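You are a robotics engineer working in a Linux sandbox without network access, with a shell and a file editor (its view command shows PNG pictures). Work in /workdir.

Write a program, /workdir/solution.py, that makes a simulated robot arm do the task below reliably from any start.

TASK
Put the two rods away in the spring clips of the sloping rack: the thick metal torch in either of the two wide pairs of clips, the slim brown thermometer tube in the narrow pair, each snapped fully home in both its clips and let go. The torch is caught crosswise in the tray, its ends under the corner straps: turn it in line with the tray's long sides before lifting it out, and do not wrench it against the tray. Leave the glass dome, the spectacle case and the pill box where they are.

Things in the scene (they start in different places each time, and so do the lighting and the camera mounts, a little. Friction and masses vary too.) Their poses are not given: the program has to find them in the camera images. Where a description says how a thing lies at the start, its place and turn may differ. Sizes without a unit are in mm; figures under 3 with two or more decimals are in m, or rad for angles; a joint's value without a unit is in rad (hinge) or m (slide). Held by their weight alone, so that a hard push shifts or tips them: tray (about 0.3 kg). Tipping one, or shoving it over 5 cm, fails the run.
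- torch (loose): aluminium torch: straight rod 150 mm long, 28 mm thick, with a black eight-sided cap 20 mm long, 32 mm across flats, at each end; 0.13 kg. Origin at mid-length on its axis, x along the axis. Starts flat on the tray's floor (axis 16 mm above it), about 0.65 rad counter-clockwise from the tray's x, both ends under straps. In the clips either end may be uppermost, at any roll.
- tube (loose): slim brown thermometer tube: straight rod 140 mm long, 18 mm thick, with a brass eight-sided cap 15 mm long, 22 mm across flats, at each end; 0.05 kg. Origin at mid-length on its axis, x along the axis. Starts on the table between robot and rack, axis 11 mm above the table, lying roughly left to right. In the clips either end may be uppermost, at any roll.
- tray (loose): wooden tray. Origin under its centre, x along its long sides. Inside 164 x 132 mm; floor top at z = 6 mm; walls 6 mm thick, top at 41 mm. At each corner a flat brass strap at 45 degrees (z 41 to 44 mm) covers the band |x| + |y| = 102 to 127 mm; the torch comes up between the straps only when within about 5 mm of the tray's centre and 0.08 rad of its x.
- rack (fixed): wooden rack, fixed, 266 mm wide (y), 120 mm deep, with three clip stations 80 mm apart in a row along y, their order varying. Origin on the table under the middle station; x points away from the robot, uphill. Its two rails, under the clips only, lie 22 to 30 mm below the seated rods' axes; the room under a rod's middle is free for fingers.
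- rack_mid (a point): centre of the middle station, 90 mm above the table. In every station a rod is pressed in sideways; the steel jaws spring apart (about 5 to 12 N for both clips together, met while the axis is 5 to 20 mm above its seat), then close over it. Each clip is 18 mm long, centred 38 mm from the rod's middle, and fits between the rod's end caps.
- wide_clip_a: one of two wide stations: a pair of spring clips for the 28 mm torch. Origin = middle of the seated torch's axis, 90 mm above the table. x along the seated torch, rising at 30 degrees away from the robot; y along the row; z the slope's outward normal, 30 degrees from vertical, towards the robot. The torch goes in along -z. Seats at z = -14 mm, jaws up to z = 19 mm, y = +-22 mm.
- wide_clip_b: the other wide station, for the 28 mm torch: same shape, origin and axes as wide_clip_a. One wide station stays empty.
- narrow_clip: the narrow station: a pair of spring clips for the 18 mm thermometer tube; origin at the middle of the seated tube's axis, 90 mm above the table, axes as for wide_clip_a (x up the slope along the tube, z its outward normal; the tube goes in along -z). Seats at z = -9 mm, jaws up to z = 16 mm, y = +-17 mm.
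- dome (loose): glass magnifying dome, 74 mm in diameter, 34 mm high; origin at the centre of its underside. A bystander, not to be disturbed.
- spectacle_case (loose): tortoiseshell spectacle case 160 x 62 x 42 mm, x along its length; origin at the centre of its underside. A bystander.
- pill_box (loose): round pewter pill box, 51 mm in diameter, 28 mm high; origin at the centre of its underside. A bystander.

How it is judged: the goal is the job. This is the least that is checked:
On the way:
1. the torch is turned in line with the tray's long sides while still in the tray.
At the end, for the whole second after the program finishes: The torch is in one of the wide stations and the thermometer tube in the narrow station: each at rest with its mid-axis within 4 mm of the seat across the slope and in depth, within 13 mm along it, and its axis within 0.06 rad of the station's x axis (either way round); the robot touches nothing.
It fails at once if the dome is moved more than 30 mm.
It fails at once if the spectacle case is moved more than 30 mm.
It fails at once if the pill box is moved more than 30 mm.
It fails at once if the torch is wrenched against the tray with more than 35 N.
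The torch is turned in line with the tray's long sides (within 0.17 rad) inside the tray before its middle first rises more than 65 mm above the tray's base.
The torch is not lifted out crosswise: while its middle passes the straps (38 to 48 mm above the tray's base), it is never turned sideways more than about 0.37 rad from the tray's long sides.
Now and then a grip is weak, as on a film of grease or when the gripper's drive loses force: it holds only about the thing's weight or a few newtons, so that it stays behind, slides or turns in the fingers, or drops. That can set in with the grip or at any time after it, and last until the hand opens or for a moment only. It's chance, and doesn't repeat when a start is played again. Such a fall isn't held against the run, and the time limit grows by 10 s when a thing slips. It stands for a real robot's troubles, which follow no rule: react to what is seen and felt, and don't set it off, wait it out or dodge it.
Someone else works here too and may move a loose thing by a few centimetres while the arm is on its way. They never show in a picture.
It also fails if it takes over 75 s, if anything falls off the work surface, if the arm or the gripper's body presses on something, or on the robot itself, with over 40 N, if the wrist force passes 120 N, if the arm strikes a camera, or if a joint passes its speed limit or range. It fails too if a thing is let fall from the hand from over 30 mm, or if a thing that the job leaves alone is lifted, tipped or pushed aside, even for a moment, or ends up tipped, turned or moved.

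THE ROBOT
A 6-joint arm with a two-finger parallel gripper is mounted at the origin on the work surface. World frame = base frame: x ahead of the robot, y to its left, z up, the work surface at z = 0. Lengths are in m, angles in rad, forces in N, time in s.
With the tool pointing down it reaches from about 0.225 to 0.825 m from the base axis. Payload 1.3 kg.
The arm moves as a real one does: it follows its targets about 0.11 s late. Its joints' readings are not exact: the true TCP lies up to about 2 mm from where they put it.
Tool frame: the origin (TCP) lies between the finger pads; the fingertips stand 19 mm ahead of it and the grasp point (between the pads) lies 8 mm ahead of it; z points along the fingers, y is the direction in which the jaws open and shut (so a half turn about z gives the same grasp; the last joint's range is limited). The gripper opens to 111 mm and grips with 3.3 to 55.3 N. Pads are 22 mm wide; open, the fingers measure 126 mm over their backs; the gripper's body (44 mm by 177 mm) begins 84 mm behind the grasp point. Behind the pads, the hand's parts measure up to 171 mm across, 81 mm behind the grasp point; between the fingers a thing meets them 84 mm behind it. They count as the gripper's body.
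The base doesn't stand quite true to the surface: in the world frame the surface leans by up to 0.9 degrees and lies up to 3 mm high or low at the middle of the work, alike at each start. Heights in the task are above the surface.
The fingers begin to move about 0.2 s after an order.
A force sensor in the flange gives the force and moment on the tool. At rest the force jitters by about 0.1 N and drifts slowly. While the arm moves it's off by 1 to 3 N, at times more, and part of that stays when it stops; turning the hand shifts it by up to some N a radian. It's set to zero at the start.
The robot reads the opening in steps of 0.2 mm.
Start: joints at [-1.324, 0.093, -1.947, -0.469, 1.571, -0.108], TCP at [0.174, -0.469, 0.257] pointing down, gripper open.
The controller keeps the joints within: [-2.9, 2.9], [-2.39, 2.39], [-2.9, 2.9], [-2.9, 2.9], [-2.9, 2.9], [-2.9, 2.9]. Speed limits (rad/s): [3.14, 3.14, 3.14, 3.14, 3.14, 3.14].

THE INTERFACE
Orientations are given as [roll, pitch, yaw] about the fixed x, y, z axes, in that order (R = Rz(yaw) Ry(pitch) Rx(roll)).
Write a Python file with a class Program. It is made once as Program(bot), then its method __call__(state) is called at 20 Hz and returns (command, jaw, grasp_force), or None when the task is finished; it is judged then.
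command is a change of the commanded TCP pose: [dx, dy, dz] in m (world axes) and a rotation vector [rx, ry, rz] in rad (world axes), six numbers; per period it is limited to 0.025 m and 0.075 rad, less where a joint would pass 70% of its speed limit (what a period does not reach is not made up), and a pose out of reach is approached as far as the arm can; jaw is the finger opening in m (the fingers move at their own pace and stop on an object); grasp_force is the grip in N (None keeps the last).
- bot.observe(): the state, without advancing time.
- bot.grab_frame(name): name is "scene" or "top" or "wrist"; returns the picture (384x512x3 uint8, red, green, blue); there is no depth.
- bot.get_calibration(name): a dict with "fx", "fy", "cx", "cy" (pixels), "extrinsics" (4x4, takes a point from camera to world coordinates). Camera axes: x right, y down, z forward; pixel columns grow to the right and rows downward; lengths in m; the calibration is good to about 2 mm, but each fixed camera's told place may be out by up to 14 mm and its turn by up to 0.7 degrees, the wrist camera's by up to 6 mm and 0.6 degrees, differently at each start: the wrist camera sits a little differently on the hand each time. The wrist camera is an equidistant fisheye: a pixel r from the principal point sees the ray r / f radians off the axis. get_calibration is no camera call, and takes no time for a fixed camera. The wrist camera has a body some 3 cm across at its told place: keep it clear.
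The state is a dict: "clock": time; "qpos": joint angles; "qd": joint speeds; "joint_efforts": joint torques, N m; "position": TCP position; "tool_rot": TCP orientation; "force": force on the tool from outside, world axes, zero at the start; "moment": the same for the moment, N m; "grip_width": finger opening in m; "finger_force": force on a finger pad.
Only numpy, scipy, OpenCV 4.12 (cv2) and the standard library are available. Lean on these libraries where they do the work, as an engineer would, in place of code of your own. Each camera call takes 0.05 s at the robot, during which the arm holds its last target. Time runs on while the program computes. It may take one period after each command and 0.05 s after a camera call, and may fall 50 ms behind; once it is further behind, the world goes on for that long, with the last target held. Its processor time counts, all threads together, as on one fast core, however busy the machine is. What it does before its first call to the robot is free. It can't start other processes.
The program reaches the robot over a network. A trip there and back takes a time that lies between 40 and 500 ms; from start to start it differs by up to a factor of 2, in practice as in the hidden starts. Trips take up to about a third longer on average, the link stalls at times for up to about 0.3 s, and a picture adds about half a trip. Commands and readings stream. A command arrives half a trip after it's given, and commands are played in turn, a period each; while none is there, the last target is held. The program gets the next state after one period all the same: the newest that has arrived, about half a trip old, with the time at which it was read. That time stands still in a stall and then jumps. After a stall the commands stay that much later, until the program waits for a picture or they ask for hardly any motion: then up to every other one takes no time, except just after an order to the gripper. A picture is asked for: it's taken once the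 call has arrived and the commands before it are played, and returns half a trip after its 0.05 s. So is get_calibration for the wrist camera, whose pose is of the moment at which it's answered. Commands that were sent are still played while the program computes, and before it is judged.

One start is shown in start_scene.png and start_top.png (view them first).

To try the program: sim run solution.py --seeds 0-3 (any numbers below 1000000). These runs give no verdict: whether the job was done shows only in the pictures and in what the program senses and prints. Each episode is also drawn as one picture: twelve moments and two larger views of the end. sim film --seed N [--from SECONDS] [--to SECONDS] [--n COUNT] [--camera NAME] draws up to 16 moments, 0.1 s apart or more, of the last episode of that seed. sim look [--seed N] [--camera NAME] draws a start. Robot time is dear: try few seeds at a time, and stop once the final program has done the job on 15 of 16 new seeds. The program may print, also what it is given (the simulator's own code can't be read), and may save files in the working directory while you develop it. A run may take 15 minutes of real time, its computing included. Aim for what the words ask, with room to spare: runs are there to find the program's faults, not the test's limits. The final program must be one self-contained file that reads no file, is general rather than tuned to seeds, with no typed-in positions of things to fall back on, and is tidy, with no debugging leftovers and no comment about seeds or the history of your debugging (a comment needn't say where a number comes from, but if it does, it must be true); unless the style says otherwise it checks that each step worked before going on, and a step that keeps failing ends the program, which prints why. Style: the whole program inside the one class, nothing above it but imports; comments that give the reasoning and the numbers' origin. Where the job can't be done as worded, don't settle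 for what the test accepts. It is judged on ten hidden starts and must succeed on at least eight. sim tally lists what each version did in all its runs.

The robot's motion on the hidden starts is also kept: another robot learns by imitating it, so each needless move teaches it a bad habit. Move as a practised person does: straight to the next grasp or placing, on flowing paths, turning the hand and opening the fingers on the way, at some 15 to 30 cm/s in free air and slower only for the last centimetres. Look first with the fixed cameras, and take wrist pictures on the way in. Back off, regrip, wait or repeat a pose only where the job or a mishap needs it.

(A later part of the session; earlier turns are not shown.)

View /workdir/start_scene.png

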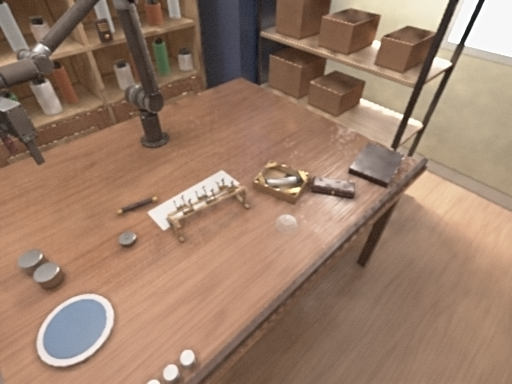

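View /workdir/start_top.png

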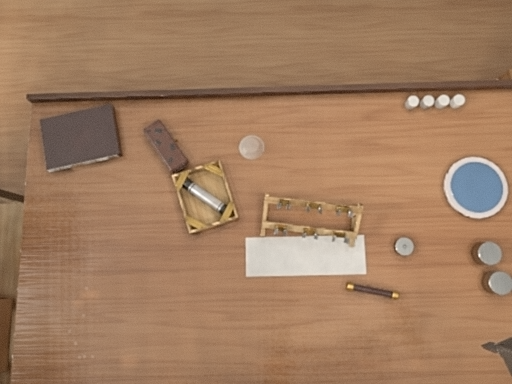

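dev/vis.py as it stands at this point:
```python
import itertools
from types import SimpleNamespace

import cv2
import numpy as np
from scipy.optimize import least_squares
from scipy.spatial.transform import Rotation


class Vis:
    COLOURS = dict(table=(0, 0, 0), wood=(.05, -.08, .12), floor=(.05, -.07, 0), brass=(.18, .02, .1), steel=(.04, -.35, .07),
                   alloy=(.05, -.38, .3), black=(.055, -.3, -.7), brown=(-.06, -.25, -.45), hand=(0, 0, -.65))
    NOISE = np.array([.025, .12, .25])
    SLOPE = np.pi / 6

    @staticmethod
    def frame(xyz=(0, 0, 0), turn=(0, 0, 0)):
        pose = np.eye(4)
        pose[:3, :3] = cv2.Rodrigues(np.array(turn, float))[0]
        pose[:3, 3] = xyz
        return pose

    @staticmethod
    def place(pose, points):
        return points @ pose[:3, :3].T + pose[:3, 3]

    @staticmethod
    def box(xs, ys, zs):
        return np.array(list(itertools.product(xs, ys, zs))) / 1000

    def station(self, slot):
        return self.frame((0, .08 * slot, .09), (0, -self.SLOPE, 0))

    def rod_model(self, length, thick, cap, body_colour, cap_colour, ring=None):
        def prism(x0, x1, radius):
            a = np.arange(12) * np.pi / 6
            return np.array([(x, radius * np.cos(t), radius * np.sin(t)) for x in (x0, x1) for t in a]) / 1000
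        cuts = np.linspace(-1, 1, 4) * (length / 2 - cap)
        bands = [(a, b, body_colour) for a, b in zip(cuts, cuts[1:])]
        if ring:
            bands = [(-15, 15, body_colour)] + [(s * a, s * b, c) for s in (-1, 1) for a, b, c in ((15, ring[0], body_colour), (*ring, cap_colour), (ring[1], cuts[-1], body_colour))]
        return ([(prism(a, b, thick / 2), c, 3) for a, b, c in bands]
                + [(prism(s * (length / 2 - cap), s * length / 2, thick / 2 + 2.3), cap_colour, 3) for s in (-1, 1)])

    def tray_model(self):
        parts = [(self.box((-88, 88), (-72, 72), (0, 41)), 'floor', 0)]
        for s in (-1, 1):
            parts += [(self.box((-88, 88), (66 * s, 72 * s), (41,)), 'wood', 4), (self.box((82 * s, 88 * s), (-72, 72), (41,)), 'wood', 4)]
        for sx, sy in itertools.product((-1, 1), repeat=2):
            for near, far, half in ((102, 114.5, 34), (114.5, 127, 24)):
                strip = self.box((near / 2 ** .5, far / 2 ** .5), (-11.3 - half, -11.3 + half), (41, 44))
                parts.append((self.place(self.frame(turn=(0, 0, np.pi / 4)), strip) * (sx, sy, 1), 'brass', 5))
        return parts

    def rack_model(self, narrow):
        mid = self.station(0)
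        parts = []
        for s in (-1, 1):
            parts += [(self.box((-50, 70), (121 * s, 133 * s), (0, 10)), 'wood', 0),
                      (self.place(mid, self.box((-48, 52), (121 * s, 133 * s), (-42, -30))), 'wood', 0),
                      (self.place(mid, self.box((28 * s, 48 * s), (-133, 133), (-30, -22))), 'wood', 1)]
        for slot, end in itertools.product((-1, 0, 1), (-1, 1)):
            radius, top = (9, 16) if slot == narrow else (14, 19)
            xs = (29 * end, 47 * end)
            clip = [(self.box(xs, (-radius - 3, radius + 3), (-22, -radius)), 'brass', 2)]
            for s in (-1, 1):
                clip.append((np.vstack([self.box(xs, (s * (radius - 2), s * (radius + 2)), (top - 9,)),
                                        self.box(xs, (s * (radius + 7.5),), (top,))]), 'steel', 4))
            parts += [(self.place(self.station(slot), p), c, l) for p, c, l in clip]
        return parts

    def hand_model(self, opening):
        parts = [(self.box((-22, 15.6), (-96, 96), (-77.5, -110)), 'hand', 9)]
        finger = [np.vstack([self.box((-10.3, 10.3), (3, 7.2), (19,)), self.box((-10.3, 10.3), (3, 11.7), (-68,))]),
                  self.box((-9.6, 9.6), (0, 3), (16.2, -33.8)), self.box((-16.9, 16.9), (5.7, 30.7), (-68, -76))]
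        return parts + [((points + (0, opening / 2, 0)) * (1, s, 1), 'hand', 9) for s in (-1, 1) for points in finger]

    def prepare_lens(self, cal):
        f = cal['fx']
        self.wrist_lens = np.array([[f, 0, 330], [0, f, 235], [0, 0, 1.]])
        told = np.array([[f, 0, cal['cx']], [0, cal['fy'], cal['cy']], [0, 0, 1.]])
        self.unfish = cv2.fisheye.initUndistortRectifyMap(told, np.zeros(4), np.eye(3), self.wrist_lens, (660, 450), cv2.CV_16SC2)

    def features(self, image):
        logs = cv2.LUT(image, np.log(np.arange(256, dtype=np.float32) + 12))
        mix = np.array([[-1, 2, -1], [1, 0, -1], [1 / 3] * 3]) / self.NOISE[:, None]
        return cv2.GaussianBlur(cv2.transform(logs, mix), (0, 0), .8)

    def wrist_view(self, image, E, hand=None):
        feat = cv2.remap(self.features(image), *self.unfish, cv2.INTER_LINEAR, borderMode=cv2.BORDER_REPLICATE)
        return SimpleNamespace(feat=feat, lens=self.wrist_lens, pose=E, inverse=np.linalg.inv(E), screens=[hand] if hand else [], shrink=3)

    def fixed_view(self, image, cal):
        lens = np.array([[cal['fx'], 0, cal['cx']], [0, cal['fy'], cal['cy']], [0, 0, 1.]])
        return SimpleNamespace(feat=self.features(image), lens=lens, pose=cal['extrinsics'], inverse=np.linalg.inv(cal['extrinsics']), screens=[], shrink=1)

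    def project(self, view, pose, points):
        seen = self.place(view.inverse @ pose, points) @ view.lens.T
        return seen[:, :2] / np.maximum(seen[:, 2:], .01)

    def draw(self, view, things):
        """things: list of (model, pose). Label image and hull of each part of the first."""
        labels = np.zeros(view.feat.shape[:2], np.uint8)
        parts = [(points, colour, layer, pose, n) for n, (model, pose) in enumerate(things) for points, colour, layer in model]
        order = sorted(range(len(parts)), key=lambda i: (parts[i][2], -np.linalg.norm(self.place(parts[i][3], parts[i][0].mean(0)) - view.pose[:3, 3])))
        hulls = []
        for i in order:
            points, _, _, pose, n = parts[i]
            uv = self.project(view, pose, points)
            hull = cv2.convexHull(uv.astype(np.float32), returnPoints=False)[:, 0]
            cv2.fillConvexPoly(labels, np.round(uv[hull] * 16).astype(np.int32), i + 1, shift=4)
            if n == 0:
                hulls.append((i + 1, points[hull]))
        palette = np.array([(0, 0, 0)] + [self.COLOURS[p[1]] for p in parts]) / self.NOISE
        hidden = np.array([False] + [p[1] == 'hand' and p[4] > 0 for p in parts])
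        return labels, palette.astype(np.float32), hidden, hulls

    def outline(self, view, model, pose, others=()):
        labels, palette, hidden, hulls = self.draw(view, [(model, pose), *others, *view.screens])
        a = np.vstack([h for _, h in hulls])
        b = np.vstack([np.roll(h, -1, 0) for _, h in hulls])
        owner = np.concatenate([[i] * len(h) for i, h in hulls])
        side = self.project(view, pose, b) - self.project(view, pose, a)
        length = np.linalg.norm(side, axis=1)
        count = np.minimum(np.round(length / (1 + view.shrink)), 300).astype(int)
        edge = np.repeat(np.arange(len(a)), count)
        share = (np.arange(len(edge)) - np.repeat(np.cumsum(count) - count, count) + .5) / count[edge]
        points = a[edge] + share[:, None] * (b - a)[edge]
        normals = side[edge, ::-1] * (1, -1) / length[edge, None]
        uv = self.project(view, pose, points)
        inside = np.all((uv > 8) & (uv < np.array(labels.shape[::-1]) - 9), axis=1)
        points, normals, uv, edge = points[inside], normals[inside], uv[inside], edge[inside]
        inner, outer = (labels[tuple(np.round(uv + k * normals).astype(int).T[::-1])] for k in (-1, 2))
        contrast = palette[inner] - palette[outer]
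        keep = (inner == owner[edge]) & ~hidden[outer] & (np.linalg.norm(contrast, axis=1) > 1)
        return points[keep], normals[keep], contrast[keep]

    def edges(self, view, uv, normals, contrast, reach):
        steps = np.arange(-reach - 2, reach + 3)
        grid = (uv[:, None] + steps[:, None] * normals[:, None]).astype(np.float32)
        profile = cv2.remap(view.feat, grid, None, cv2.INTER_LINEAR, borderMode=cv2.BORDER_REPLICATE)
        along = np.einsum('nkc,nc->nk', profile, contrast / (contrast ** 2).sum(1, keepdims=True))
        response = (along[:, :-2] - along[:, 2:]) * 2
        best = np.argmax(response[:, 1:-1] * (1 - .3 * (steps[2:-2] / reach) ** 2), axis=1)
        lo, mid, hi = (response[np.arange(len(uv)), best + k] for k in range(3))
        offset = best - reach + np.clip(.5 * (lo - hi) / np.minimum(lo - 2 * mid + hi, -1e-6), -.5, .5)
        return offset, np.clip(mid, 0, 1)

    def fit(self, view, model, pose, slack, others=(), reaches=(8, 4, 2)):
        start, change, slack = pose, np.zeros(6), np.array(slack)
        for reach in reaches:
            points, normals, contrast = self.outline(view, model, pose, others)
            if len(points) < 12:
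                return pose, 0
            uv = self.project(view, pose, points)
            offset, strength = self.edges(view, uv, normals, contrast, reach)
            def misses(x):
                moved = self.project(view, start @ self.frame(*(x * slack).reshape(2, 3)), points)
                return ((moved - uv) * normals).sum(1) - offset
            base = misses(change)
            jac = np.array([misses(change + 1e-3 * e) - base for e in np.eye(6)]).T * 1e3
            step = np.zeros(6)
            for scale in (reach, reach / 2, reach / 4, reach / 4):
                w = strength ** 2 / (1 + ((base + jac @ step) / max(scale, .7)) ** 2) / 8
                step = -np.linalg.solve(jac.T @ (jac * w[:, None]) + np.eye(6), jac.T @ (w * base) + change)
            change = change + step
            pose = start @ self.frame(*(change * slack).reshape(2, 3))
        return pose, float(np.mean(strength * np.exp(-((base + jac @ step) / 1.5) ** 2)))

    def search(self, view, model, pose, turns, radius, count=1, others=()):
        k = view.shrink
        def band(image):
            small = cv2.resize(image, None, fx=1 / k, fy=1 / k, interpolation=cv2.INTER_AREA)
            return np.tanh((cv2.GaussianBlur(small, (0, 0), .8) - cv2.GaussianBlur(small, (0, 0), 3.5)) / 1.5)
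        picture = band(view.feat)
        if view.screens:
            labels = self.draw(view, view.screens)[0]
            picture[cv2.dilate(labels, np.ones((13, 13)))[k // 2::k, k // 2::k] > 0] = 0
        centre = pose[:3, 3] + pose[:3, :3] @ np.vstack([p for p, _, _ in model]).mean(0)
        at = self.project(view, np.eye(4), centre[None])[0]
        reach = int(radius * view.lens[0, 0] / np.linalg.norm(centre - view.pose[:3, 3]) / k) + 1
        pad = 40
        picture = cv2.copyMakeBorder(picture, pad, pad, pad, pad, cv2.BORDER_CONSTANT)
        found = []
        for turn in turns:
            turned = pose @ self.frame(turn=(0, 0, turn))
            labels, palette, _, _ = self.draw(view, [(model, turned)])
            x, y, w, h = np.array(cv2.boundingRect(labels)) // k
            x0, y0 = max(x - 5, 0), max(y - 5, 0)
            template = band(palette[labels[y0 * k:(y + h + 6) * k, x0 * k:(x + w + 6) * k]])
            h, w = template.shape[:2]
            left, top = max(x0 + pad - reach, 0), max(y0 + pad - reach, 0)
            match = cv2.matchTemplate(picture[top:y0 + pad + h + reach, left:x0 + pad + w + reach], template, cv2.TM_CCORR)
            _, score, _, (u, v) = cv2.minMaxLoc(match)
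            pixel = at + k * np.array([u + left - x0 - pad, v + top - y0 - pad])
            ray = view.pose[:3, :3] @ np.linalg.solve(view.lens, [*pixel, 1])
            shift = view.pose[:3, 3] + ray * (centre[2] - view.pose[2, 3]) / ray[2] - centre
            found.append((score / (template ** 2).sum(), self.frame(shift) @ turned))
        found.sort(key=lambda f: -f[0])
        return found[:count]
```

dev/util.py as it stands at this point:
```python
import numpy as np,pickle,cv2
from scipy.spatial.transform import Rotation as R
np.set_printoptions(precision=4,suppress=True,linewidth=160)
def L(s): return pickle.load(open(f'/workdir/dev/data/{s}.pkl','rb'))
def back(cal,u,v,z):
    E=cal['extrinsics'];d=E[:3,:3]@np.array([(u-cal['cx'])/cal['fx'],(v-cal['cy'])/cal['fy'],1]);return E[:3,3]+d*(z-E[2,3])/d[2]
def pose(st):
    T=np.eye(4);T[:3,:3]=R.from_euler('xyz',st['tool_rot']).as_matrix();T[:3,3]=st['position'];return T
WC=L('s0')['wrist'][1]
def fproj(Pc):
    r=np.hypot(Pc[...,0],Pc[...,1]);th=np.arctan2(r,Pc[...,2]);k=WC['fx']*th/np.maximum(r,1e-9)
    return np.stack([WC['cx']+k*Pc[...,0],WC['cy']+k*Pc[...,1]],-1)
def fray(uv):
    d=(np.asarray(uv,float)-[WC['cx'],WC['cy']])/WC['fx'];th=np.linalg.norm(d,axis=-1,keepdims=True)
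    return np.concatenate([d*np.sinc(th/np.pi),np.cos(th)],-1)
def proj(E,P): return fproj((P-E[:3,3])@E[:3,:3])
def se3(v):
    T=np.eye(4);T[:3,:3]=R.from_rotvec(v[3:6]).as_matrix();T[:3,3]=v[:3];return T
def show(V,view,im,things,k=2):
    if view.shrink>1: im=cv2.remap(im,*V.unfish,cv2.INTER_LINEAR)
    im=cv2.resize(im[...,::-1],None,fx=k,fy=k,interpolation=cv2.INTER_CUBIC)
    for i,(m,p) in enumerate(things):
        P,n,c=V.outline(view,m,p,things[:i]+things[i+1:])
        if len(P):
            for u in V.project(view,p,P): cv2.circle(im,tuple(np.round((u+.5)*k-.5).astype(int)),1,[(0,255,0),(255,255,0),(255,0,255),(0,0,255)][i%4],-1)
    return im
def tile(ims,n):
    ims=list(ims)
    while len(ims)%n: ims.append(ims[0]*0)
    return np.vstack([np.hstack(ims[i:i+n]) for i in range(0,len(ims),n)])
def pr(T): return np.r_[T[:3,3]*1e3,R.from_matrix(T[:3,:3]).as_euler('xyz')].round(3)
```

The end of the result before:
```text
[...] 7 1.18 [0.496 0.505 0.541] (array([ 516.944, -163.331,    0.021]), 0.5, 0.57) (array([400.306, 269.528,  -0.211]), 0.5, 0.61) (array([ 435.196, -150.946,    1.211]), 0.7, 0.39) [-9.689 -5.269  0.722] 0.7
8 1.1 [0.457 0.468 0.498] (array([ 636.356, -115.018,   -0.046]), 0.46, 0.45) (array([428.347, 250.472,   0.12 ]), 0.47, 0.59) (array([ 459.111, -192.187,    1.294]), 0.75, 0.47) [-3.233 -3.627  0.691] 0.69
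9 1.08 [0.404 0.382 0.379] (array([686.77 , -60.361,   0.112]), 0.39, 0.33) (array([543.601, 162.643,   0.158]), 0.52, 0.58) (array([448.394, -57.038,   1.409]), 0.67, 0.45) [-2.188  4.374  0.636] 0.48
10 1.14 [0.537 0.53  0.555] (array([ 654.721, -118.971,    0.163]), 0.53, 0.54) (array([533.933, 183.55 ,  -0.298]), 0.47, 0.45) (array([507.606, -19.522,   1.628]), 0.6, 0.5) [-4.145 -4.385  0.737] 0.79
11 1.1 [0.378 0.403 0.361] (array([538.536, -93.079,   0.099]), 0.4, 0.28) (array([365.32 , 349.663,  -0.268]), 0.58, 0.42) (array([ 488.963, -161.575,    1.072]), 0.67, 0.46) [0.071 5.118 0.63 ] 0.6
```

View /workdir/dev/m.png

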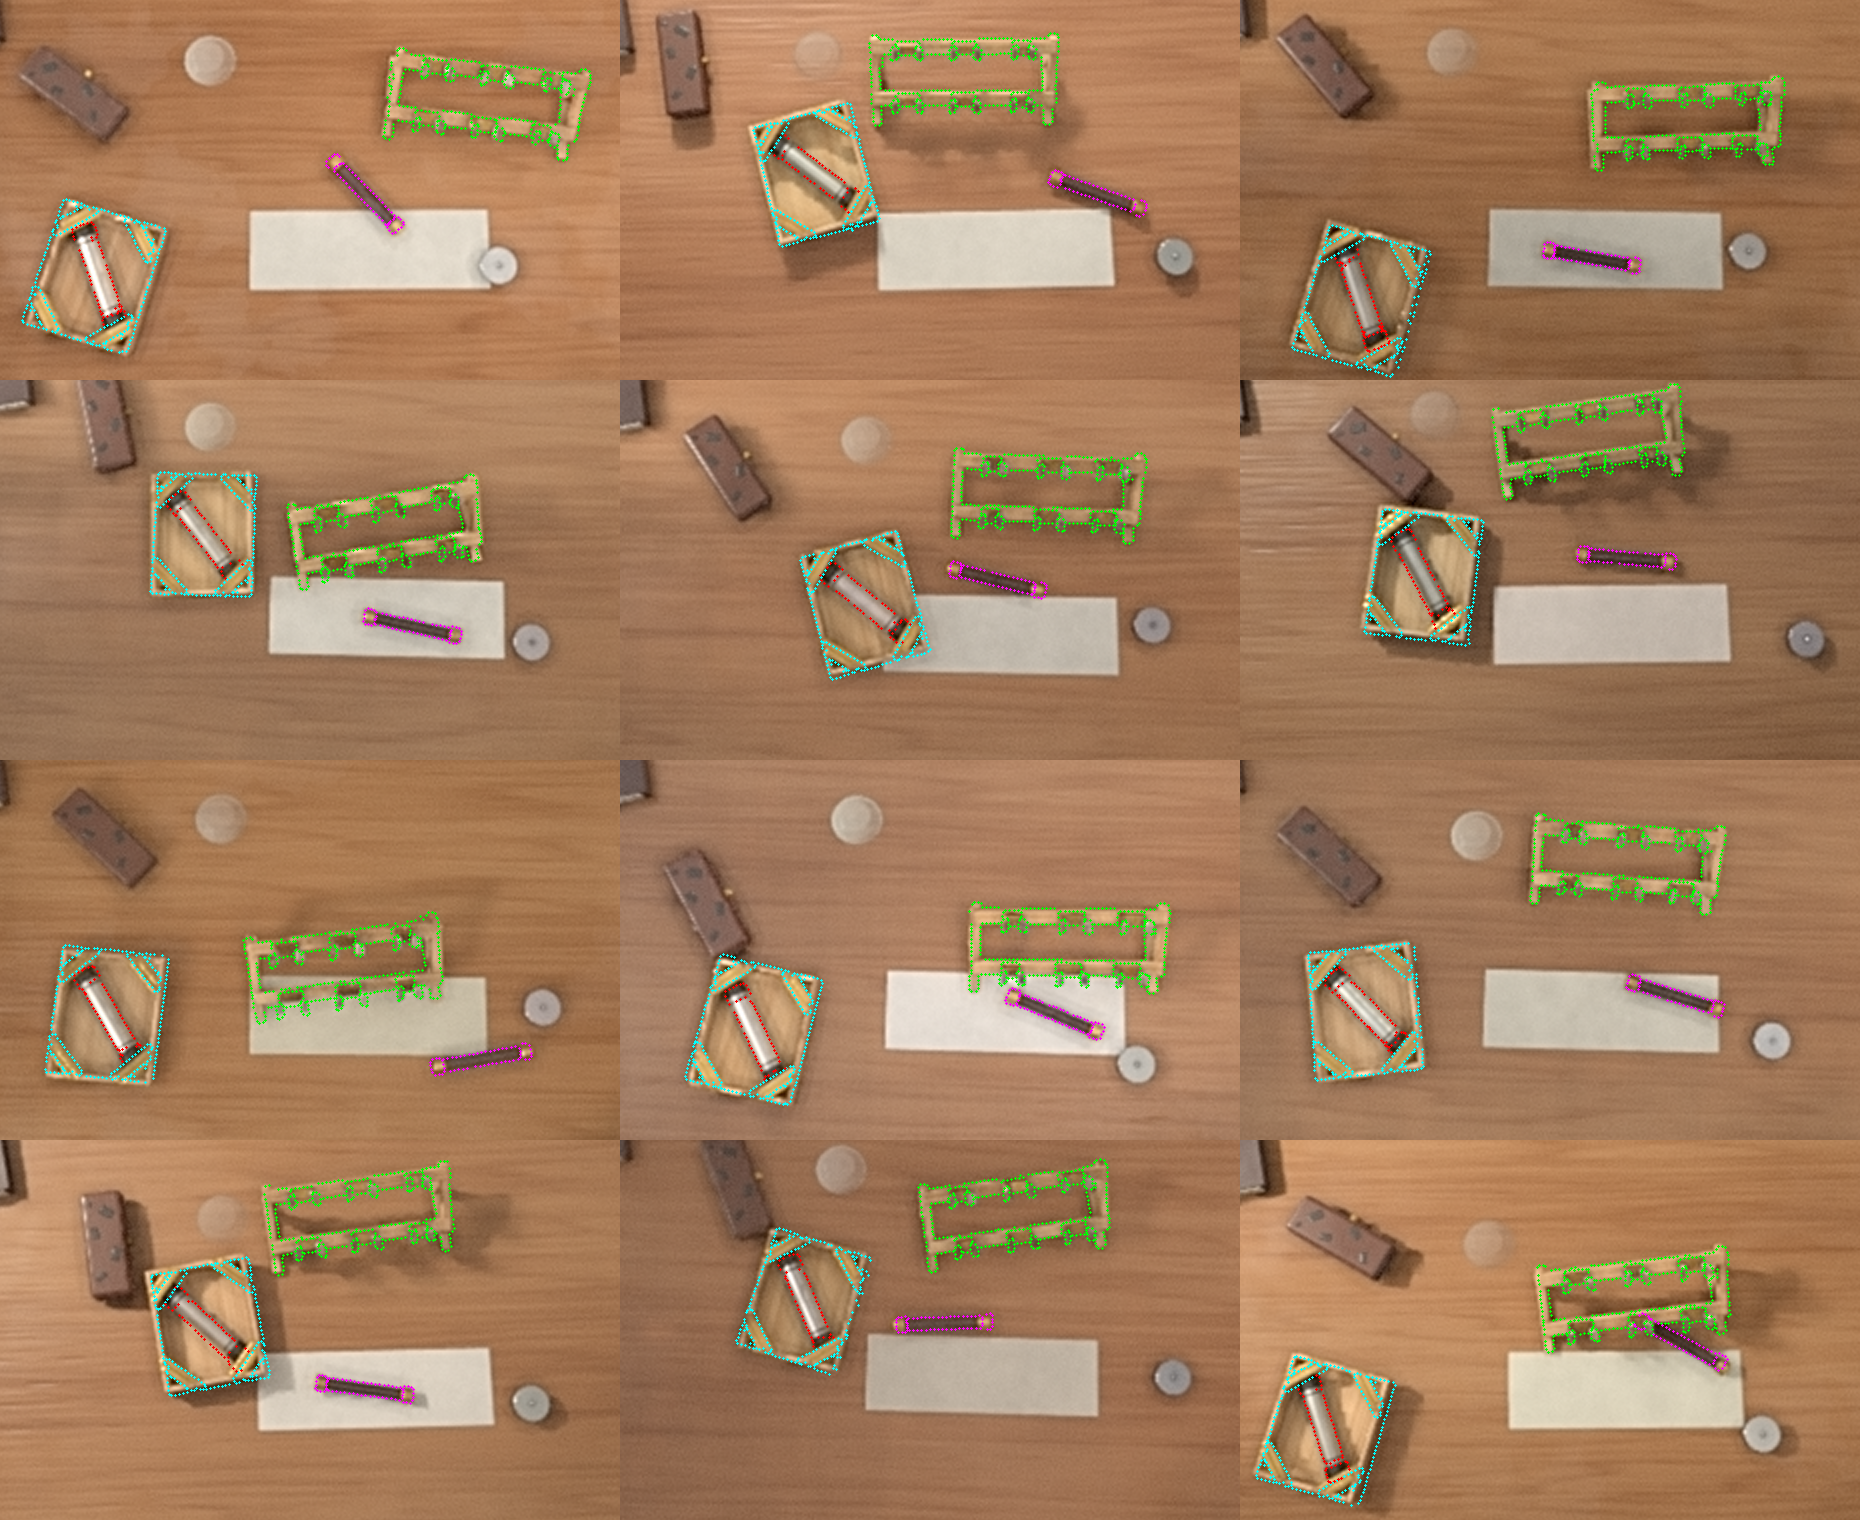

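```bash
cd /workdir; mkdir -p dev/looks; time for s in $(seq 12 91); do f=$(sim look --seed $s --camera top | sed 's/picture: //'); mv $f dev/looks/$s.png; done; cd dev; python3 - <<'E'
s=open('vis.py').read()
s=s.replace("screens=[], shrink=1)","screens=[], shrink=2)")
s=s.replace("length / (1 + view.shrink)","length / view.shrink")
s=s.replace("        return cv2.GaussianBlur(cv2.transform(logs, mix), (0, 0), .8)","""        feat = cv2.GaussianBlur(cv2.transform(logs, mix), (0, 0), .8)
        return feat - np.median(feat[100:330:6, ::6], axis=(0, 1))""")
s=s.replace("        contrast = palette[inner] - palette[outer]\n","""        beyond = view.feat[tuple(np.round(uv + 5 * normals).astype(int).T[::-1])]
        paper = np.array(self.COLOURS['paper']) / self.NOISE
        on_paper = (outer == 0) & (beyond @ paper > .6 * paper @ paper)
        contrast = palette[inner] - palette[outer] - on_paper[:, None] * paper
""")
s=s.replace("table=(0, 0, 0),","paper=(.06, -.42, .3),")
open('vis.py','w').write(s)
s=open('util.py').read().replace("view.shrink>1","view.shrink>2");open('util.py','w').write(s)
E
cat > t5.py <<'E'
from util import *; from vis import *; import time
cv2.setNumThreads(1)
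V=Vis();V.prepare_lens(WC);F=V.frame
tube=V.rod_model(140,18,15,'brown','brass');torch=V.rod_model(150,28,20,'alloy','black',(48,51));tray=V.tray_model();racks={n:V.rack_model(n) for n in (-1,0,1)}
sl=[.02,.02,1e-4,1e-4,1e-4,.2];o=[]
def find(v,m,z,turns,oth=()):
    c=V.search(v,m,F((.5,0,z)),turns,.5,3);r=[V.fit(v,m,p,sl,oth,(4,2,2))+(s,) for s,p in c];r.sort(key=lambda a:-a[1]);return r
cal=dict(L('s0')['top'][1]);cal['extrinsics']=cal['extrinsics'].copy();cal['extrinsics'][:3,3]=np.mean([L(f's{s}')['top'][1]['extrinsics'][:3,3] for s in range(12)],0)
for s in range(92):
    im,cl=L(f's{s}')['top'] if s<12 else (cv2.imread(f'looks/{s}.png')[...,::-1].copy(),cal);t=time.process_time();v=V.fixed_view(im,cl)
    a=find(v,racks[0],0,np.arange(-.5,.51,.1));b=find(v,tray,.004,np.arange(-1.5,1.6,.15))
    n=[V.fit(v,racks[k],a[0][0],sl,(),(2,2))[1] for k in (-1,0,1)]
    c=find(v,tube,.012,np.arange(0,3.1,.15),[(racks[0],a[0][0])])
    I=np.linalg.inv(a[0][0]);r=pr(I@c[0][0])
    print(s,round(time.process_time()-t,2),np.round(n,2),*[(round(x[0][1],2),round(float(x[0][2]),2)) for x in (a,b,c)],pr(a[0][0])[[0,1,5]].round(2),'tube',r[[0,1,5]].round(2),'tray',pr(I@b[0][0])[[0,1,5]].round(2),'***' if r[0]>-90 else '')
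    if r[0]>-90 or min(a[0][1],b[0][1],c[0][1])<.37: o.append(show(V,v,im,[(racks[int(np.argmax(n))-1],a[0][0]),(tray,b[0][0]),(tube,c[0][0])])[260:640,220:840])
cv2.imwrite('m.png',tile(o[:15],3))
E
python3 t5.py
```

View /workdir/dev/m.png

```text
0 0.45 [0.49 0.45 0.45] (0.45, 0.62) (0.49, 1.04) (0.73, 0.75) [ 634.73 -241.42   -0.14] tube [-135.84  152.12    0.88] tray [-295.2   515.14   -0.16] 
1 0.37 [0.55 0.51 0.53] (0.52, 0.77) (0.56, 0.99) (0.7, 0.73) [660.59 -19.54  -0.02] tube [-154.09 -194.21    1.23] tray [-129.66  212.34    0.25] 
2 0.38 [0.41 0.41 0.42] (0.4, 0.64) (0.46, 0.96) (0.72, 0.57) [ 619.98 -192.54    0.05] tube [-179.14  146.07    1.35] tray [-211.83  475.94   -0.34] 
3 0.4 [0.46 0.45 0.42] (0.45, 0.75) (0.54, 0.95) (0.79, 0.59) [547.99 -83.02   0.18] tube [-129.74  -19.18    1.2 ] tray [ 48.69 256.1   -0.1 ] 
4 0.39 [0.51 0.52 0.54] (0.52, 0.43) (0.47, 0.8) (0.69, 0.78) [ 612.15 -138.74   -0.03] tube [-112.03   64.77    1.35] tray [-151.6   252.6     0.36] 
5 0.37 [0.51 0.49 0.48] (0.48, 0.54) (0.53, 1.13) (0.72, 0.88) [684.52 -51.42   0.12] tube [-162.39  -31.53    1.35] tray [-146.34  255.41   -0.25] 
6 0.41 [0.42 0.36 0.37] (0.36, 0.4) (0.48, 0.97) (0.66, 0.75) [489.96 -50.05   0.14] tube [-142.51 -175.86    1.6 ] tray [-15.61 339.96  -0.24] 
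7 0.39 [0.58 0.57 0.64] (0.57, 0.87) (0.5, 1.03) (0.78, 0.51) [ 516.88 -163.52    0.02] tube [-81.19  14.42   1.18] tray [-107.68  435.34   -0.23] ***
8 0.39 [0.46 0.47 0.5 ] (0.46, 0.69) (0.48, 0.95) (0.8, 0.69) [ 636.36 -115.02   -0.05] tube [-173.3   -84.52    1.34] tray [-224.61  355.38    0.17] 
9 0.38 [0.41 0.39 0.38] (0.39, 0.65) (0.53, 1.04) (0.74, 0.53) [686.9  -59.56   0.11] tube [-236.8    28.76    1.3 ] tray [-117.69  236.78    0.04] 
10 0.39 [0.54 0.53 0.55] (0.54, 0.56) (0.47, 0.81) (0.53, 0.64) [ 654.72 -119.21    0.17] tube [-129.6   122.53    1.45] tray [-67.35 319.04  -0.46] 
11 0.4 [0.38 0.41 0.36] (0.4, 0.54) (0.56, 1.0) (0.72, 0.6) [539.32 -92.74   0.1 ] tube [-58.9  -66.32   0.96] tray [-129.6   456.21   -0.37] ***
12 0.4 [0.52 0.56 0.52] (0.56, 0.71) (0.58, 1.02) (0.7, 0.61) [686.48 -86.59  -0.04] tube [-250.69  111.7     1.81] tray [-175.67  363.3    -0.17] 
13 0.36 [0.53 0.53 0.59] (0.53, 0.61) (0.56, 1.08) (0.72, 0.55) [ 587.21 -121.93   -0.04] tube [-130.97   49.43    1.53] tray [-105.22  407.36    0.26] 
14 0.4 [0.55 0.51 0.51] (0.51, 0.59) (0.57, 0.97) (0.77, 0.73) [ 544.36 -167.33   -0.02] tube [-103.54    4.43    0.8 ] tray [103.3  481.17   0.22] 
15 0.41 [0.52 0.52 0.56] (0.53, 0.67) (0.59, 0.95) (0.56, 0.67) [ 676.43 -114.51    0.06] tube [-137.8     0.91    1.31] tray [-120.71  410.78    0.07] 
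16 0.44 [0.54 0.52 0.52] (0.52, 0.7) (0.54, 0.97) (0.76, 0.98) [ 662.94 -124.24    0.2 ] tube [-141.05    1.3     1.07] tray [-162.59  267.09   -0.3 ] 
17 0.39 [0.46 0.47 0.45] (0.47, 0.71) (0.46, 0.87) (0.69, 0.54) [ 670.66 -115.49   -0.23] tube [-243.1  -100.29    1.84] tray [-254.51  292.38    0.15] 
18 0.36 [0.5  0.49 0.53] (0.5, 0.57) (0.57, 1.03) (0.78, 0.78) [709.98 -99.78  -0.22] tube [-260.96 -171.71    2.12] tray [-203.29  256.56   -0.08] 
19 0.4 [0.58 0.5  0.51] (0.51, 0.51) (0.47, 0.9) (0.69, 0.55) [ 621.54 -108.42    0.03] tube [-171.26  108.11    1.62] tray [-206.45  447.81   -0.39] 
20 0.39 [0.6  0.56 0.56] (0.56, 0.81) (0.48, 0.94) (0.58, 0.46) [ 585.43 -257.43    0.11] tube [-144.92  169.68    1.53] tray [ 69.21 447.78  -0.14] 
21 0.37 [0.53 0.48 0.48] (0.49, 0.6) (0.57, 1.06) (0.74, 0.87) [686.43 -24.79   0.08] tube [-153.01 -119.22    1.04] tray [-220.05  335.42   -0.33] 
22 0.36 [0.58 0.63 0.58] (0.64, 0.82) (0.54, 1.06) (0.82, 0.69) [ 560.93 -209.29    0.11] tube [-126.33  128.25    0.89] tray [-36.39 351.89  -0.03] 
23 0.39 [0.51 0.49 0.47] (0.48, 0.76) (0.52, 1.01) (0.7, 0.65) [ 584.38 -160.22   -0.08] tube [-101.57   36.65    1.22] tray [-110.84  298.63   -0.2 ] 
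24 0.4 [0.45 0.51 0.46] (0.51, 0.64) (0.5, 0.71) (0.76, 0.6) [ 553.95 -135.03   -0.01] tube [-126.96   74.74    1.27] tray [-115.34  310.51    0.03] 
25 0.39 [0.44 0.47 0.44] (0.47, 0.45) (0.46, 1.0) (0.57, 0.53) [584.1  -56.57   0.02] tube [-78.05  34.2    2.04] tray [-166.56  269.18   -0.1 ] ***
26 0.37 [0.46 0.43 0.42] (0.43, 0.55) (0.54, 0.91) (0.69, 0.56) [ 686.41 -138.3    -0.14] tube [-244.78   50.23    1.34] tray [-178.59  255.      0.25] 
27 0.37 [0.64 0.7  0.63] (0.7, 0.74) (0.55, 0.81) (0.73, 0.86) [676.   -98.65  -0.1 ] tube [-120.99  -51.7     1.15] tray [-66.31 327.42  -0.01] 
28 0.38 [0.49 0.47 0.51] (0.46, 0.67) (0.66, 1.06) (0.75, 0.96) [686.06 -87.67  -0.08] tube [-163.6   -83.74    1.45] tray [-246.02  245.32   -0.21] 
29 0.39 [0.32 0.37 0.32] (0.37, 0.44) (0.53, 0.83) (0.77, 0.86) [ 662.38 -216.82   -0.13] tube [-156.83  162.97    2.42] tray [-250.64  401.48    0.01] 
30 0.39 [0.52 0.55 0.58] (0.55, 0.77) (0.62, 1.05) (0.73, 0.91) [ 636.07 -218.32    0.13] tube [-96.3  139.08   1.46] tray [-167.02  580.52   -0.07] 
31 0.41 [0.52 0.58 0.54] (0.59, 0.89) (0.51, 1.01) (0.72, 0.59) [ 657.   -155.49   -0.2 ] tube [-253.06   76.74    2.18] tray [-143.43  282.09    0.09] 
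32 0.41 [0.56 0.52 0.51] (0.53, 0.66) (0.61, 0.94) (0.78, 0.61) [ 582.7  -170.54    0.03] tube [-144.58   87.91    1.69] tray [ 22.14 371.5   -0.11] 
33 0.41 [0.47 0.48 0.53] (0.48, 0.69) (0.56, 0.76) (0.72, 0.6) [ 551.64 -182.3     0.06] tube [-93.52 177.82   1.47] tray [-90.48 486.17  -0.17] 
34 0.42 [0.54 0.5  0.51] (0.5, 0.78) (0.5, 0.93) (0.53, 0.73) [650.35 -52.07   0.16] tube [-107.61   27.29    1.55] tray [-221.52  432.41   -0.12] 
35 0.4 [0.53 0.55 0.58] (0.55, 0.68) (0.56, 1.04) (0.66, 0.49) [ 571.61 -146.32   -0.18] tube [-142.76   45.82    1.22] tray [-65.28 288.93   0.46] 
36 0.4 [0.53 0.47 0.47] (0.47, 0.6) (0.57, 1.06) (0.75, 0.59) [ 554.84 -167.55   -0.11] tube [-151.08   36.54    1.61] tray [-139.96  458.86    0.02] 
37 0.38 [0.38 0.36 0.4 ] (0.37, 0.48) (0.5, 0.76) (0.76, 0.74) [ 585.67 -256.08   -0.15] tube [-99.25 -34.98   1.49] tray [-47.91 499.02   0.21] 
38 0.39 [0.52 0.55 0.52] (0.55, 0.77) (0.55, 0.99) (0.66, 0.57) [ 650.06 -248.11   -0.02] tube [-171.57   97.56    0.82] tray [-223.39  341.19    0.07] 
39 0.38 [0.61 0.54 0.54] (0.55, 0.6) (0.48, 1.0) (0.73, 0.59) [574.86 -93.42  -0.02] tube [-122.31    2.99    1.36] tray [-169.16  447.69   -0.15] 
40 0.38 [0.52 0.56 0.53] (0.57, 0.64) (0.56, 1.09) (0.71, 0.6) [ 597.54 -178.59    0.18] tube [-122.64  125.01    1.89] tray [-147.04  429.33   -0.15] 
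41 0.38 [0.57 0.51 0.52] (0.52, 0.81) (0.56, 1.11) (0.74, 0.51) [691.05 -98.53   0.18] tube [-200.56   88.74    1.35] tray [-159.44  485.59    0.01] 
42 0.39 [0.51 0.47 0.46] (0.47, 0.47) (0.55, 0.93) (0.6, 0.59) [643.94 -77.48  -0.16] tube [-169.06   31.08    2.35] tray [-223.49  340.77    0.25] 
43 0.38 [0.45 0.44 0.47] (0.45, 0.73) (0.52, 1.03) (0.79, 0.75) [ 607.49 -127.8    -0.24] tube [-77.49 -27.79   1.78] tray [-207.11  186.28    0.41] ***
44 0.37 [0.47 0.46 0.51] (0.46, 0.73) (0.49, 1.01) (0.75, 0.55) [ 600.11 -169.19   -0.17] tube [-180.24   31.41    1.76] tray [-142.09  305.77    0.46] 
45 0.37 [0.54 0.56 0.54] (0.56, 0.7) (0.49, 0.89) (0.75, 0.52) [615.06 -83.98  -0.02] tube [-165.91  -73.64    1.54] tray [-46.04 261.04   0.14] 
46 0.38 [0.47 0.41 0.41] (0.41, 0.77) (0.57, 0.92) (0.72, 0.58) [649.95 -62.27   0.11] tube [-169.53  -43.36    0.96] tray [-97.91 266.02  -0.03] 
47 0.4 [0.6  0.54 0.54] (0.54, 0.72) (0.54, 1.04) (0.43, 0.58) [ 596.07 -150.17   -0.01] tube [-28.8    2.48   2.  ] tray [ -6.18 379.16  -0.22] ***
48 0.38 [0.56 0.55 0.59] (0.55, 0.94) (0.53, 1.03) (0.67, 0.89) [622.77 -57.35  -0.11] tube [-47.63  15.2    1.81] tray [-179.12  305.48    0.2 ] ***
49 0.37 [0.52 0.5  0.49] (0.5, 0.5) (0.56, 0.91) (0.73, 0.75) [ 655.97 -143.82    0.03] tube [-123.88  -60.99    1.78] tray [-64.85 348.19   0.05] 
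50 0.4 [0.59 0.52 0.51] (0.52, 0.67) (0.47, 1.0) (0.81, 0.59) [ 554.72 -177.6     0.18] tube [-89.13 175.05   1.45] tray [108.87 418.86   0.09] ***
51 0.41 [0.56 0.61 0.55] (0.62, 0.62) (0.52, 0.8) (0.72, 0.58) [ 490.53 -152.79    0.17] tube [-82.9   66.02   1.77] tray [-26.99 283.79  -0.32] ***
52 0.39 [0.43 0.43 0.46] (0.43, 0.49) (0.52, 0.96) (0.71, 0.68) [ 610.67 -205.42   -0.21] tube [-175.08  175.8     1.55] tray [-197.59  396.94   -0.05] 
53 0.39 [0.63 0.69 0.62] (0.69, 0.69) (0.53, 1.15) (0.76, 0.72) [687.48 -54.61   0.12] tube [-93.98  -9.24   1.2 ] tray [-90.78 406.22   0.16] 
54 0.4 [0.64 0.59 0.58] (0.58, 0.93) (0.51, 1.07) (0.16, 0.49) [576.79 -70.23  -0.05] tube [-201.02  259.89    0.39] tray [-189.4   275.85    0.09] 
55 0.4 [0.56 0.61 0.57] (0.61, 0.92) (0.56, 1.08) (0.69, 0.83) [ 682.21 -100.18    0.17] tube [-131.72  -11.07    1.69] tray [-213.14  310.73   -0.35] 
56 0.39 [0.41 0.42 0.48] (0.42, 0.69) (0.5, 1.04) (0.75, 0.67) [670.42 -60.08   0.22] tube [-147.89   29.63    1.54] tray [-71.95 311.41  -0.06] 
57 0.43 [0.49 0.55 0.51] (0.55, 0.78) (0.48, 0.97) (0.8, 0.68) [653.74 -55.93   0.06] tube [-189.74    3.96    1.72] tray [-218.44  234.15   -0.13] 
58 0.41 [0.54 0.49 0.5 ] (0.5, 0.82) (0.58, 1.01) (0.6, 0.61) [ 489.97 -226.53   -0.16] tube [-93.61 318.79   1.39] tray [ 17.23 526.82  -0.21] 
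59 0.39 [0.6  0.54 0.54] (0.55, 0.98) (0.59, 0.94) (0.72, 0.78) [609.48 -50.24  -0.2 ] tube [-122.21  -17.      1.43] tray [-100.89  295.99    0.1 ] 
60 0.39 [0.58 0.51 0.52] (0.52, 0.68) (0.56, 0.99) (0.8, 0.71) [ 531.43 -199.81    0.  ] tube [-134.03   25.19    0.95] tray [-69.32 475.49   0.26] 
61 0.38 [0.61 0.65 0.6 ] (0.66, 0.61) (0.54, 1.01) (0.74, 0.58) [706.51  -2.07  -0.03] tube [-252.85  -80.9     1.9 ] tray [-204.    323.75    0.14] 
62 0.35 [0.6  0.65 0.59] (0.65, 0.54) (0.59, 0.88) (0.78, 0.76) [634.57 -83.32  -0.03] tube [-146.56 -113.86    1.16] tray [-71.25 333.16  -0.08] 
63 0.37 [0.54 0.52 0.59] (0.53, 0.63) (0.58, 0.88) (0.49, 0.65) [637.79 -15.24  -0.08] tube [-117.02  -89.03    1.57] tray [-173.6   250.22    0.13] 
64 0.36 [0.48 0.51 0.48] (0.51, 0.46) (0.55, 1.02) (0.82, 0.61) [ 647.41 -116.82    0.03] tube [-171.5   -31.48    1.67] tray [-23.   308.79  -0.13] 
65 0.36 [0.39 0.35 0.35] (0.35, 0.52) (0.45, 0.8) (0.66, 0.93) [ 623.51 -137.49    0.11] tube [-202.85 -120.58    0.46] tray [-77.47 435.53  -0.32] 
66 0.37 [0.48 0.53 0.47] (0.54, 0.71) (0.48, 0.94) (0.77, 0.59) [599.51 -41.96  -0.08] tube [-152.2   -69.41    1.51] tray [-183.61  177.29    0.17] 
67 0.37 [0.44 0.48 0.41] (0.48, 0.8) (0.54, 1.01) (0.74, 0.79) [ 583.2  -163.46    0.07] tube [-155.54  291.05    1.6 ] tray [-60.24 483.73  -0.21] 
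68 0.41 [0.47 0.51 0.47] (0.52, 0.68) (0.5, 0.8) (0.65, 0.77) [667.78 -26.75  -0.18] tube [-103.07 -227.74    1.73] tray [-324.58  179.15    0.2 ] 
69 0.4 [0.34 0.35 0.37] (0.34, 0.53) (0.54, 0.92) (0.58, 0.54) [595.16 -33.55   0.15] tube [-140.95   -0.4     1.88] tray [-53.15 351.41  -0.01] 
70 0.36 [0.43 0.44 0.45] (0.44, 0.68) (0.62, 0.97) (0.79, 0.58) [667.42 -62.82  -0.12] tube [-241.88 -190.44    1.05] tray [-107.27  374.63    0.37] 
71 0.4 [0.46 0.52 0.47] (0.52, 0.55) (0.51, 0.98) (0.31, 0.53) [ 524.26 -216.73   -0.13] tube [-158.79  520.91    1.96] tray [-217.49  495.93    0.22] 
72 0.39 [0.47 0.5  0.47] (0.51, 0.69) (0.53, 1.04) (0.67, 0.52) [ 524.88 -227.36   -0.01] tube [-144.45  106.62    1.58] tray [ 36.84 321.12  -0.25] 
73 0.39 [0.53 0.54 0.61] (0.54, 0.85) (0.51, 1.04) (0.78, 0.56) [ 567.   -169.69   -0.15] tube [-63.76   8.64   1.49] tray [-70.69 344.12   0.42] ***
74 0.4 [0.54 0.55 0.61] (0.55, 1.03) (0.53, 1.08) (0.43, 0.57) [527.16 -87.    -0.22] tube [-5.45 45.09  2.46] tray [-91.72 282.34   0.32] ***
75 0.36 [0.43 0.43 0.47] (0.43, 0.54) (0.53, 0.9) (0.78, 0.79) [ 665.36 -110.6     0.22] tube [-117.21  -33.62    1.75] tray [-76.82 294.34  -0.13] 
76 0.39 [0.44 0.44 0.44] (0.42, 0.84) (0.53, 0.86) (0.65, 0.79) [630.64 -72.65  -0.21] tube [-106.67   -9.97    1.87] tray [-184.14  370.36    0.32] 
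77 0.38 [0.56 0.58 0.62] (0.58, 0.95) (0.56, 0.85) (0.72, 0.58) [ 652.53 -171.72    0.15] tube [-194.43  151.79    1.4 ] tray [-103.26  314.43   -0.26] 
78 0.41 [0.51 0.58 0.54] (0.58, 0.85) (0.57, 1.1) (0.77, 0.64) [ 631.74 -148.42   -0.12] tube [-133.77  155.06    1.44] tray [-286.96  342.11    0.3 ] 
79 0.39 [0.51 0.56 0.53] (0.56, 0.83) (0.49, 0.79) (0.32, 0.57) [ 636.39 -159.5    -0.21] tube [-144.02  143.93    2.12] tray [-211.03  340.74   -0.07] 
80 0.43 [0.63 0.56 0.56] (0.56, 0.72) (0.53, 0.77) (0.79, 0.55) [ 580.48 -116.62   -0.12] tube [-115.94 -136.51    1.48] tray [ 32.7  271.14   0.12] 
81 0.4 [0.33 0.31 0.31] (0.32, 0.36) (0.5, 0.88) (0.8, 0.74) [ 656.82 -158.48    0.11] tube [-159.2   -69.68    1.91] tray [-61.24 318.35  -0.04] 
82 0.42 [0.53 0.54 0.59] (0.55, 0.75) (0.62, 1.08) (0.85, 0.83) [ 686.8  -185.     -0.05] tube [-152.63   73.28    1.61] tray [-60.13 337.46   0.3 ] 
83 0.45 [0.38 0.43 0.38] (0.45, 0.49) (0.54, 0.79) (0.67, 0.54) [ 600.76 -129.04   -0.  ] tube [-96.48  43.19   1.66] tray [-170.98  414.1    -0.08] 
84 0.41 [0.59 0.59 0.62] (0.6, 0.9) (0.51, 1.14) (0.7, 0.54) [556.9  -91.81   0.07] tube [-114.28   11.97    1.4 ] tray [ 13.81 387.34   0.14] 
85 0.39 [0.47 0.45 0.44] (0.44, 0.53) (0.52, 1.01) (0.64, 0.75) [ 683.08 -122.25   -0.11] tube [-177.93   48.61    2.14] tray [-312.95  290.71    0.1 ] 
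86 0.38 [0.51 0.47 0.46] (0.47, 0.45) (0.53, 0.94) (0.58, 0.44) [508.16 -79.8    0.03] tube [-78.54  -7.22   1.09] tray [ 18.37 274.98  -0.11] ***
87 0.42 [0.58 0.52 0.52] (0.53, 0.61) (0.48, 0.85) (0.69, 0.89) [ 648.35 -205.52    0.07] tube [-94.05 169.89   1.09] tray [-34.58 351.43  -0.03] 
88 0.39 [0.39 0.38 0.39] (0.38, 0.53) (0.54, 1.0) (0.72, 0.68) [ 649.28 -149.46   -0.12] tube [-231.72  -29.04    1.72] tray [-268.17  396.27    0.24] 
89 0.39 [0.49 0.54 0.5 ] (0.55, 0.82) (0.56, 1.01) (0.81, 0.92) [ 595.61 -164.23   -0.17] tube [-69.85  -6.14   1.74] tray [-246.22  368.26   -0.15] ***
90 0.39 [0.44 0.4  0.39] (0.4, 0.72) (0.44, 0.88) (0.64, 0.53) [ 562.06 -206.27   -0.09] tube [-135.    160.73    1.91] tray [ -1.7  421.02   0.01] 
91 0.35 [0.46 0.48 0.51] (0.49, 0.62) (0.55, 1.0) (0.76, 0.59) [ 575.14 -130.02   -0.11] tube [-88.78  48.79   2.26] tray [-51.58 252.08  -0.04] ***

real	3m38.212s
user	0m2.749s
sys	0m0.812s
```

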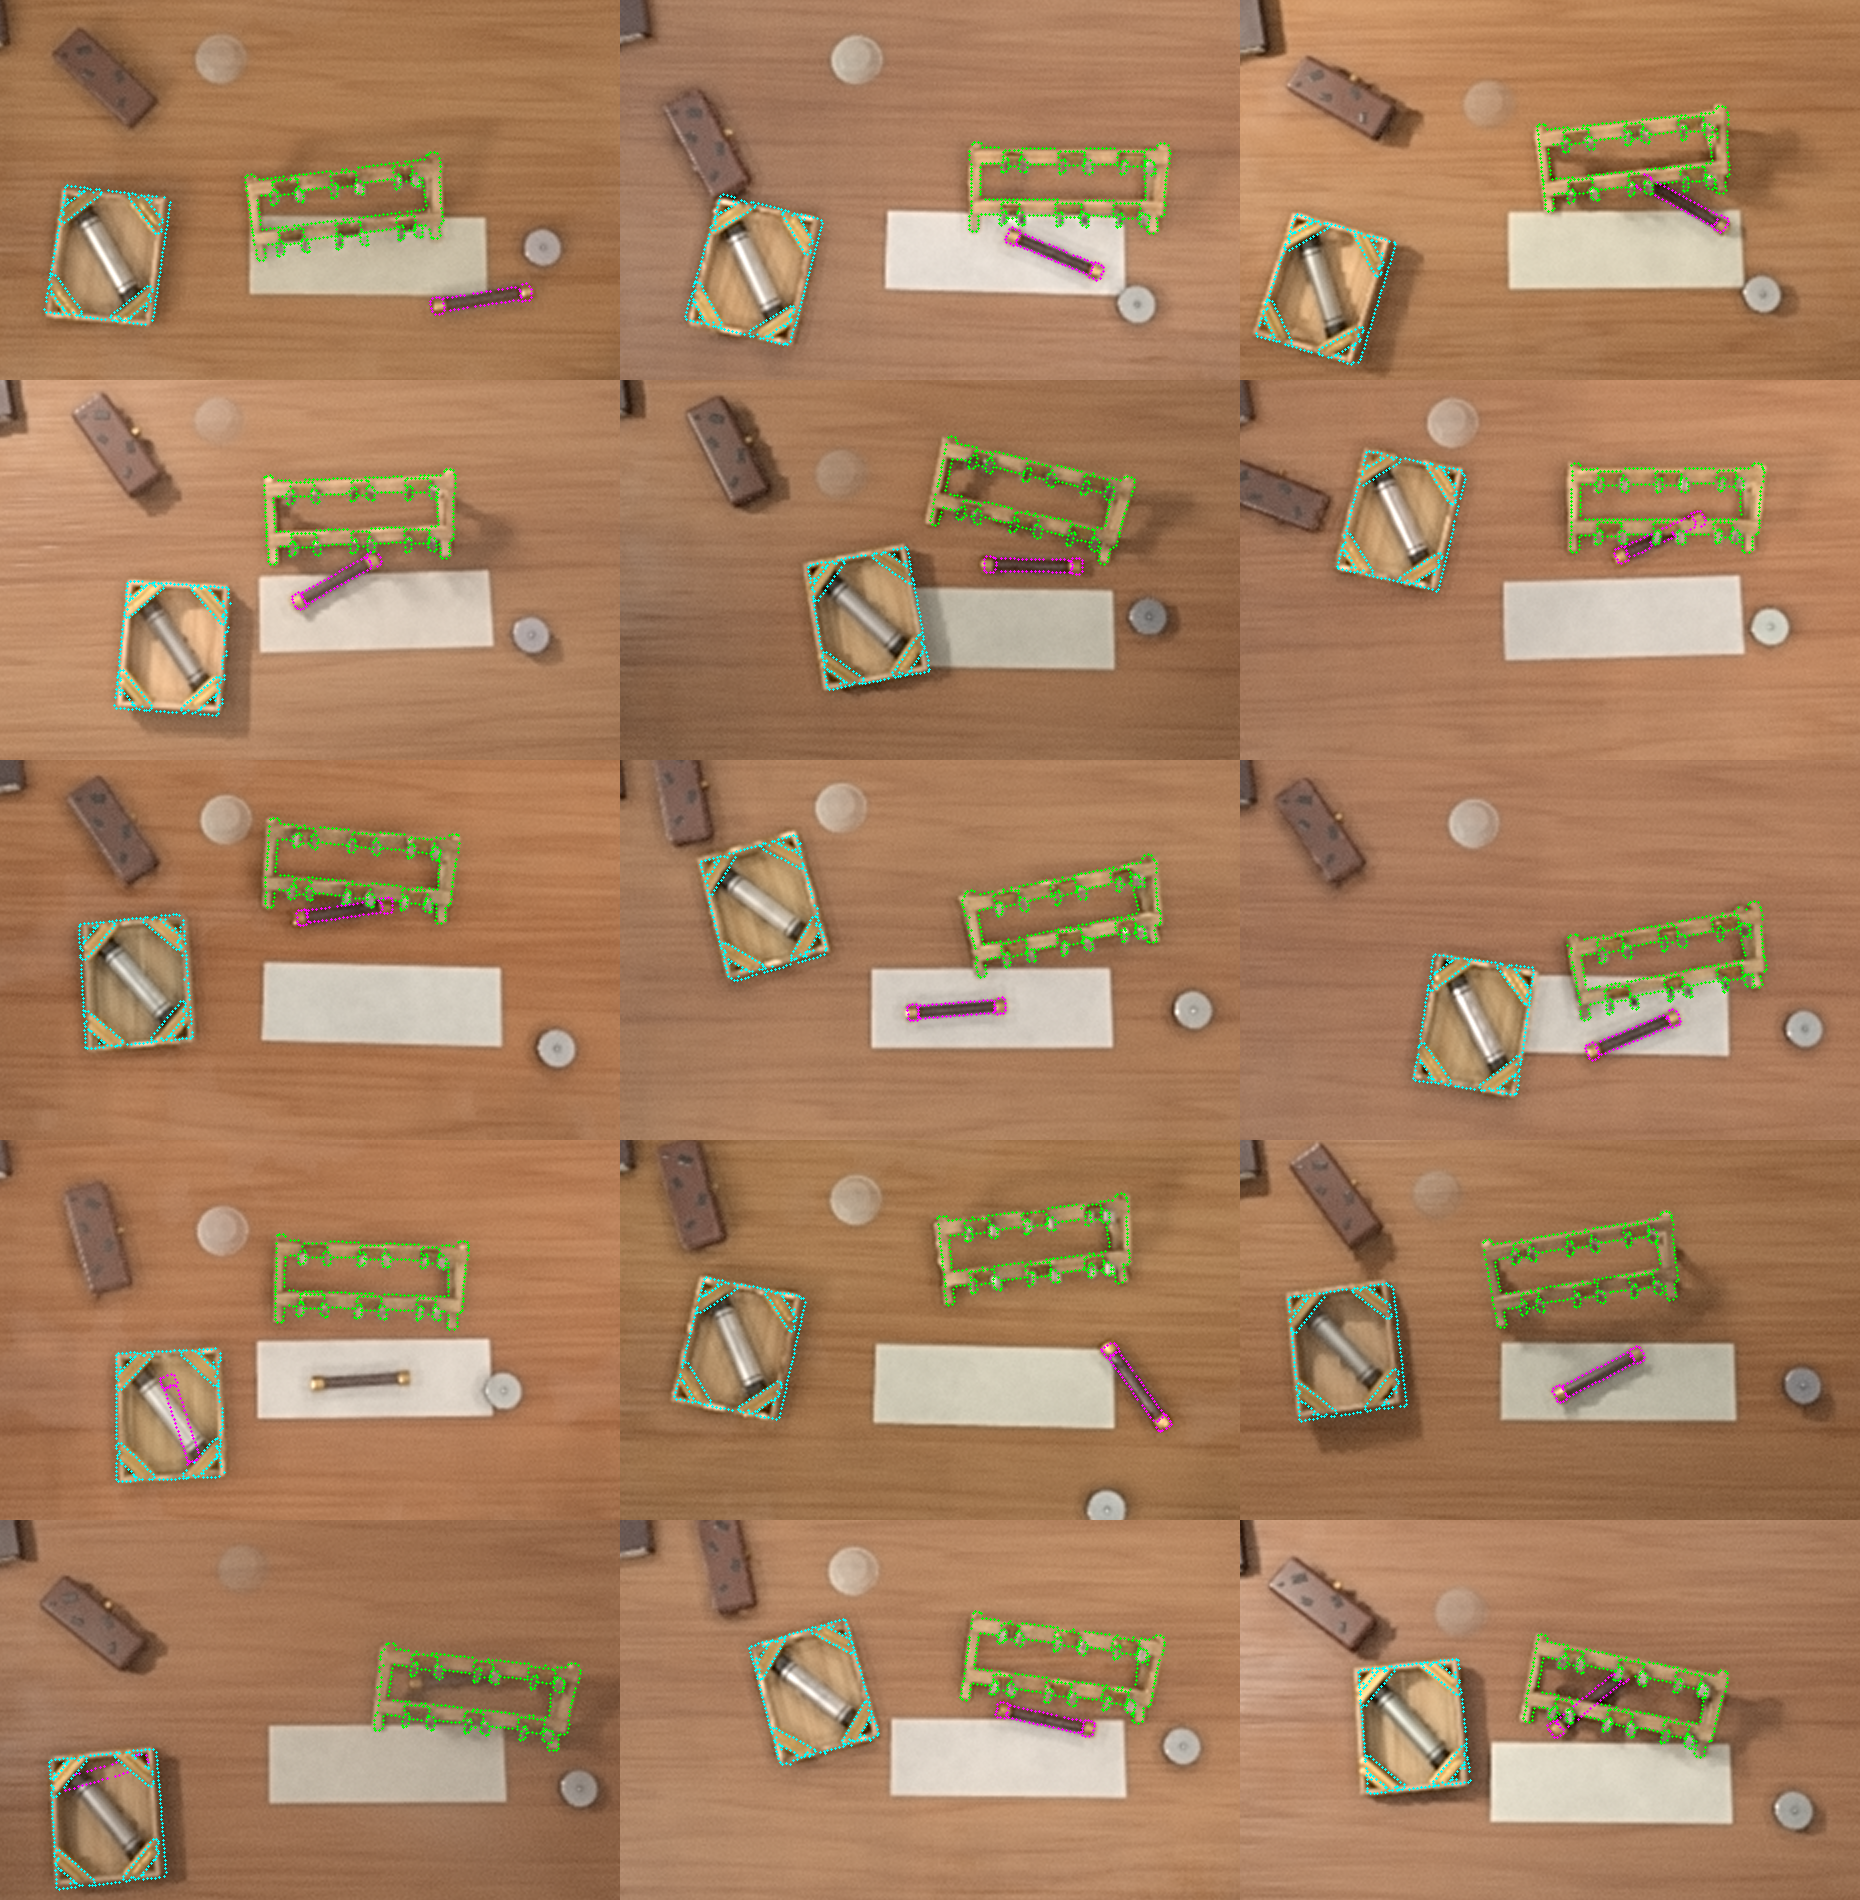

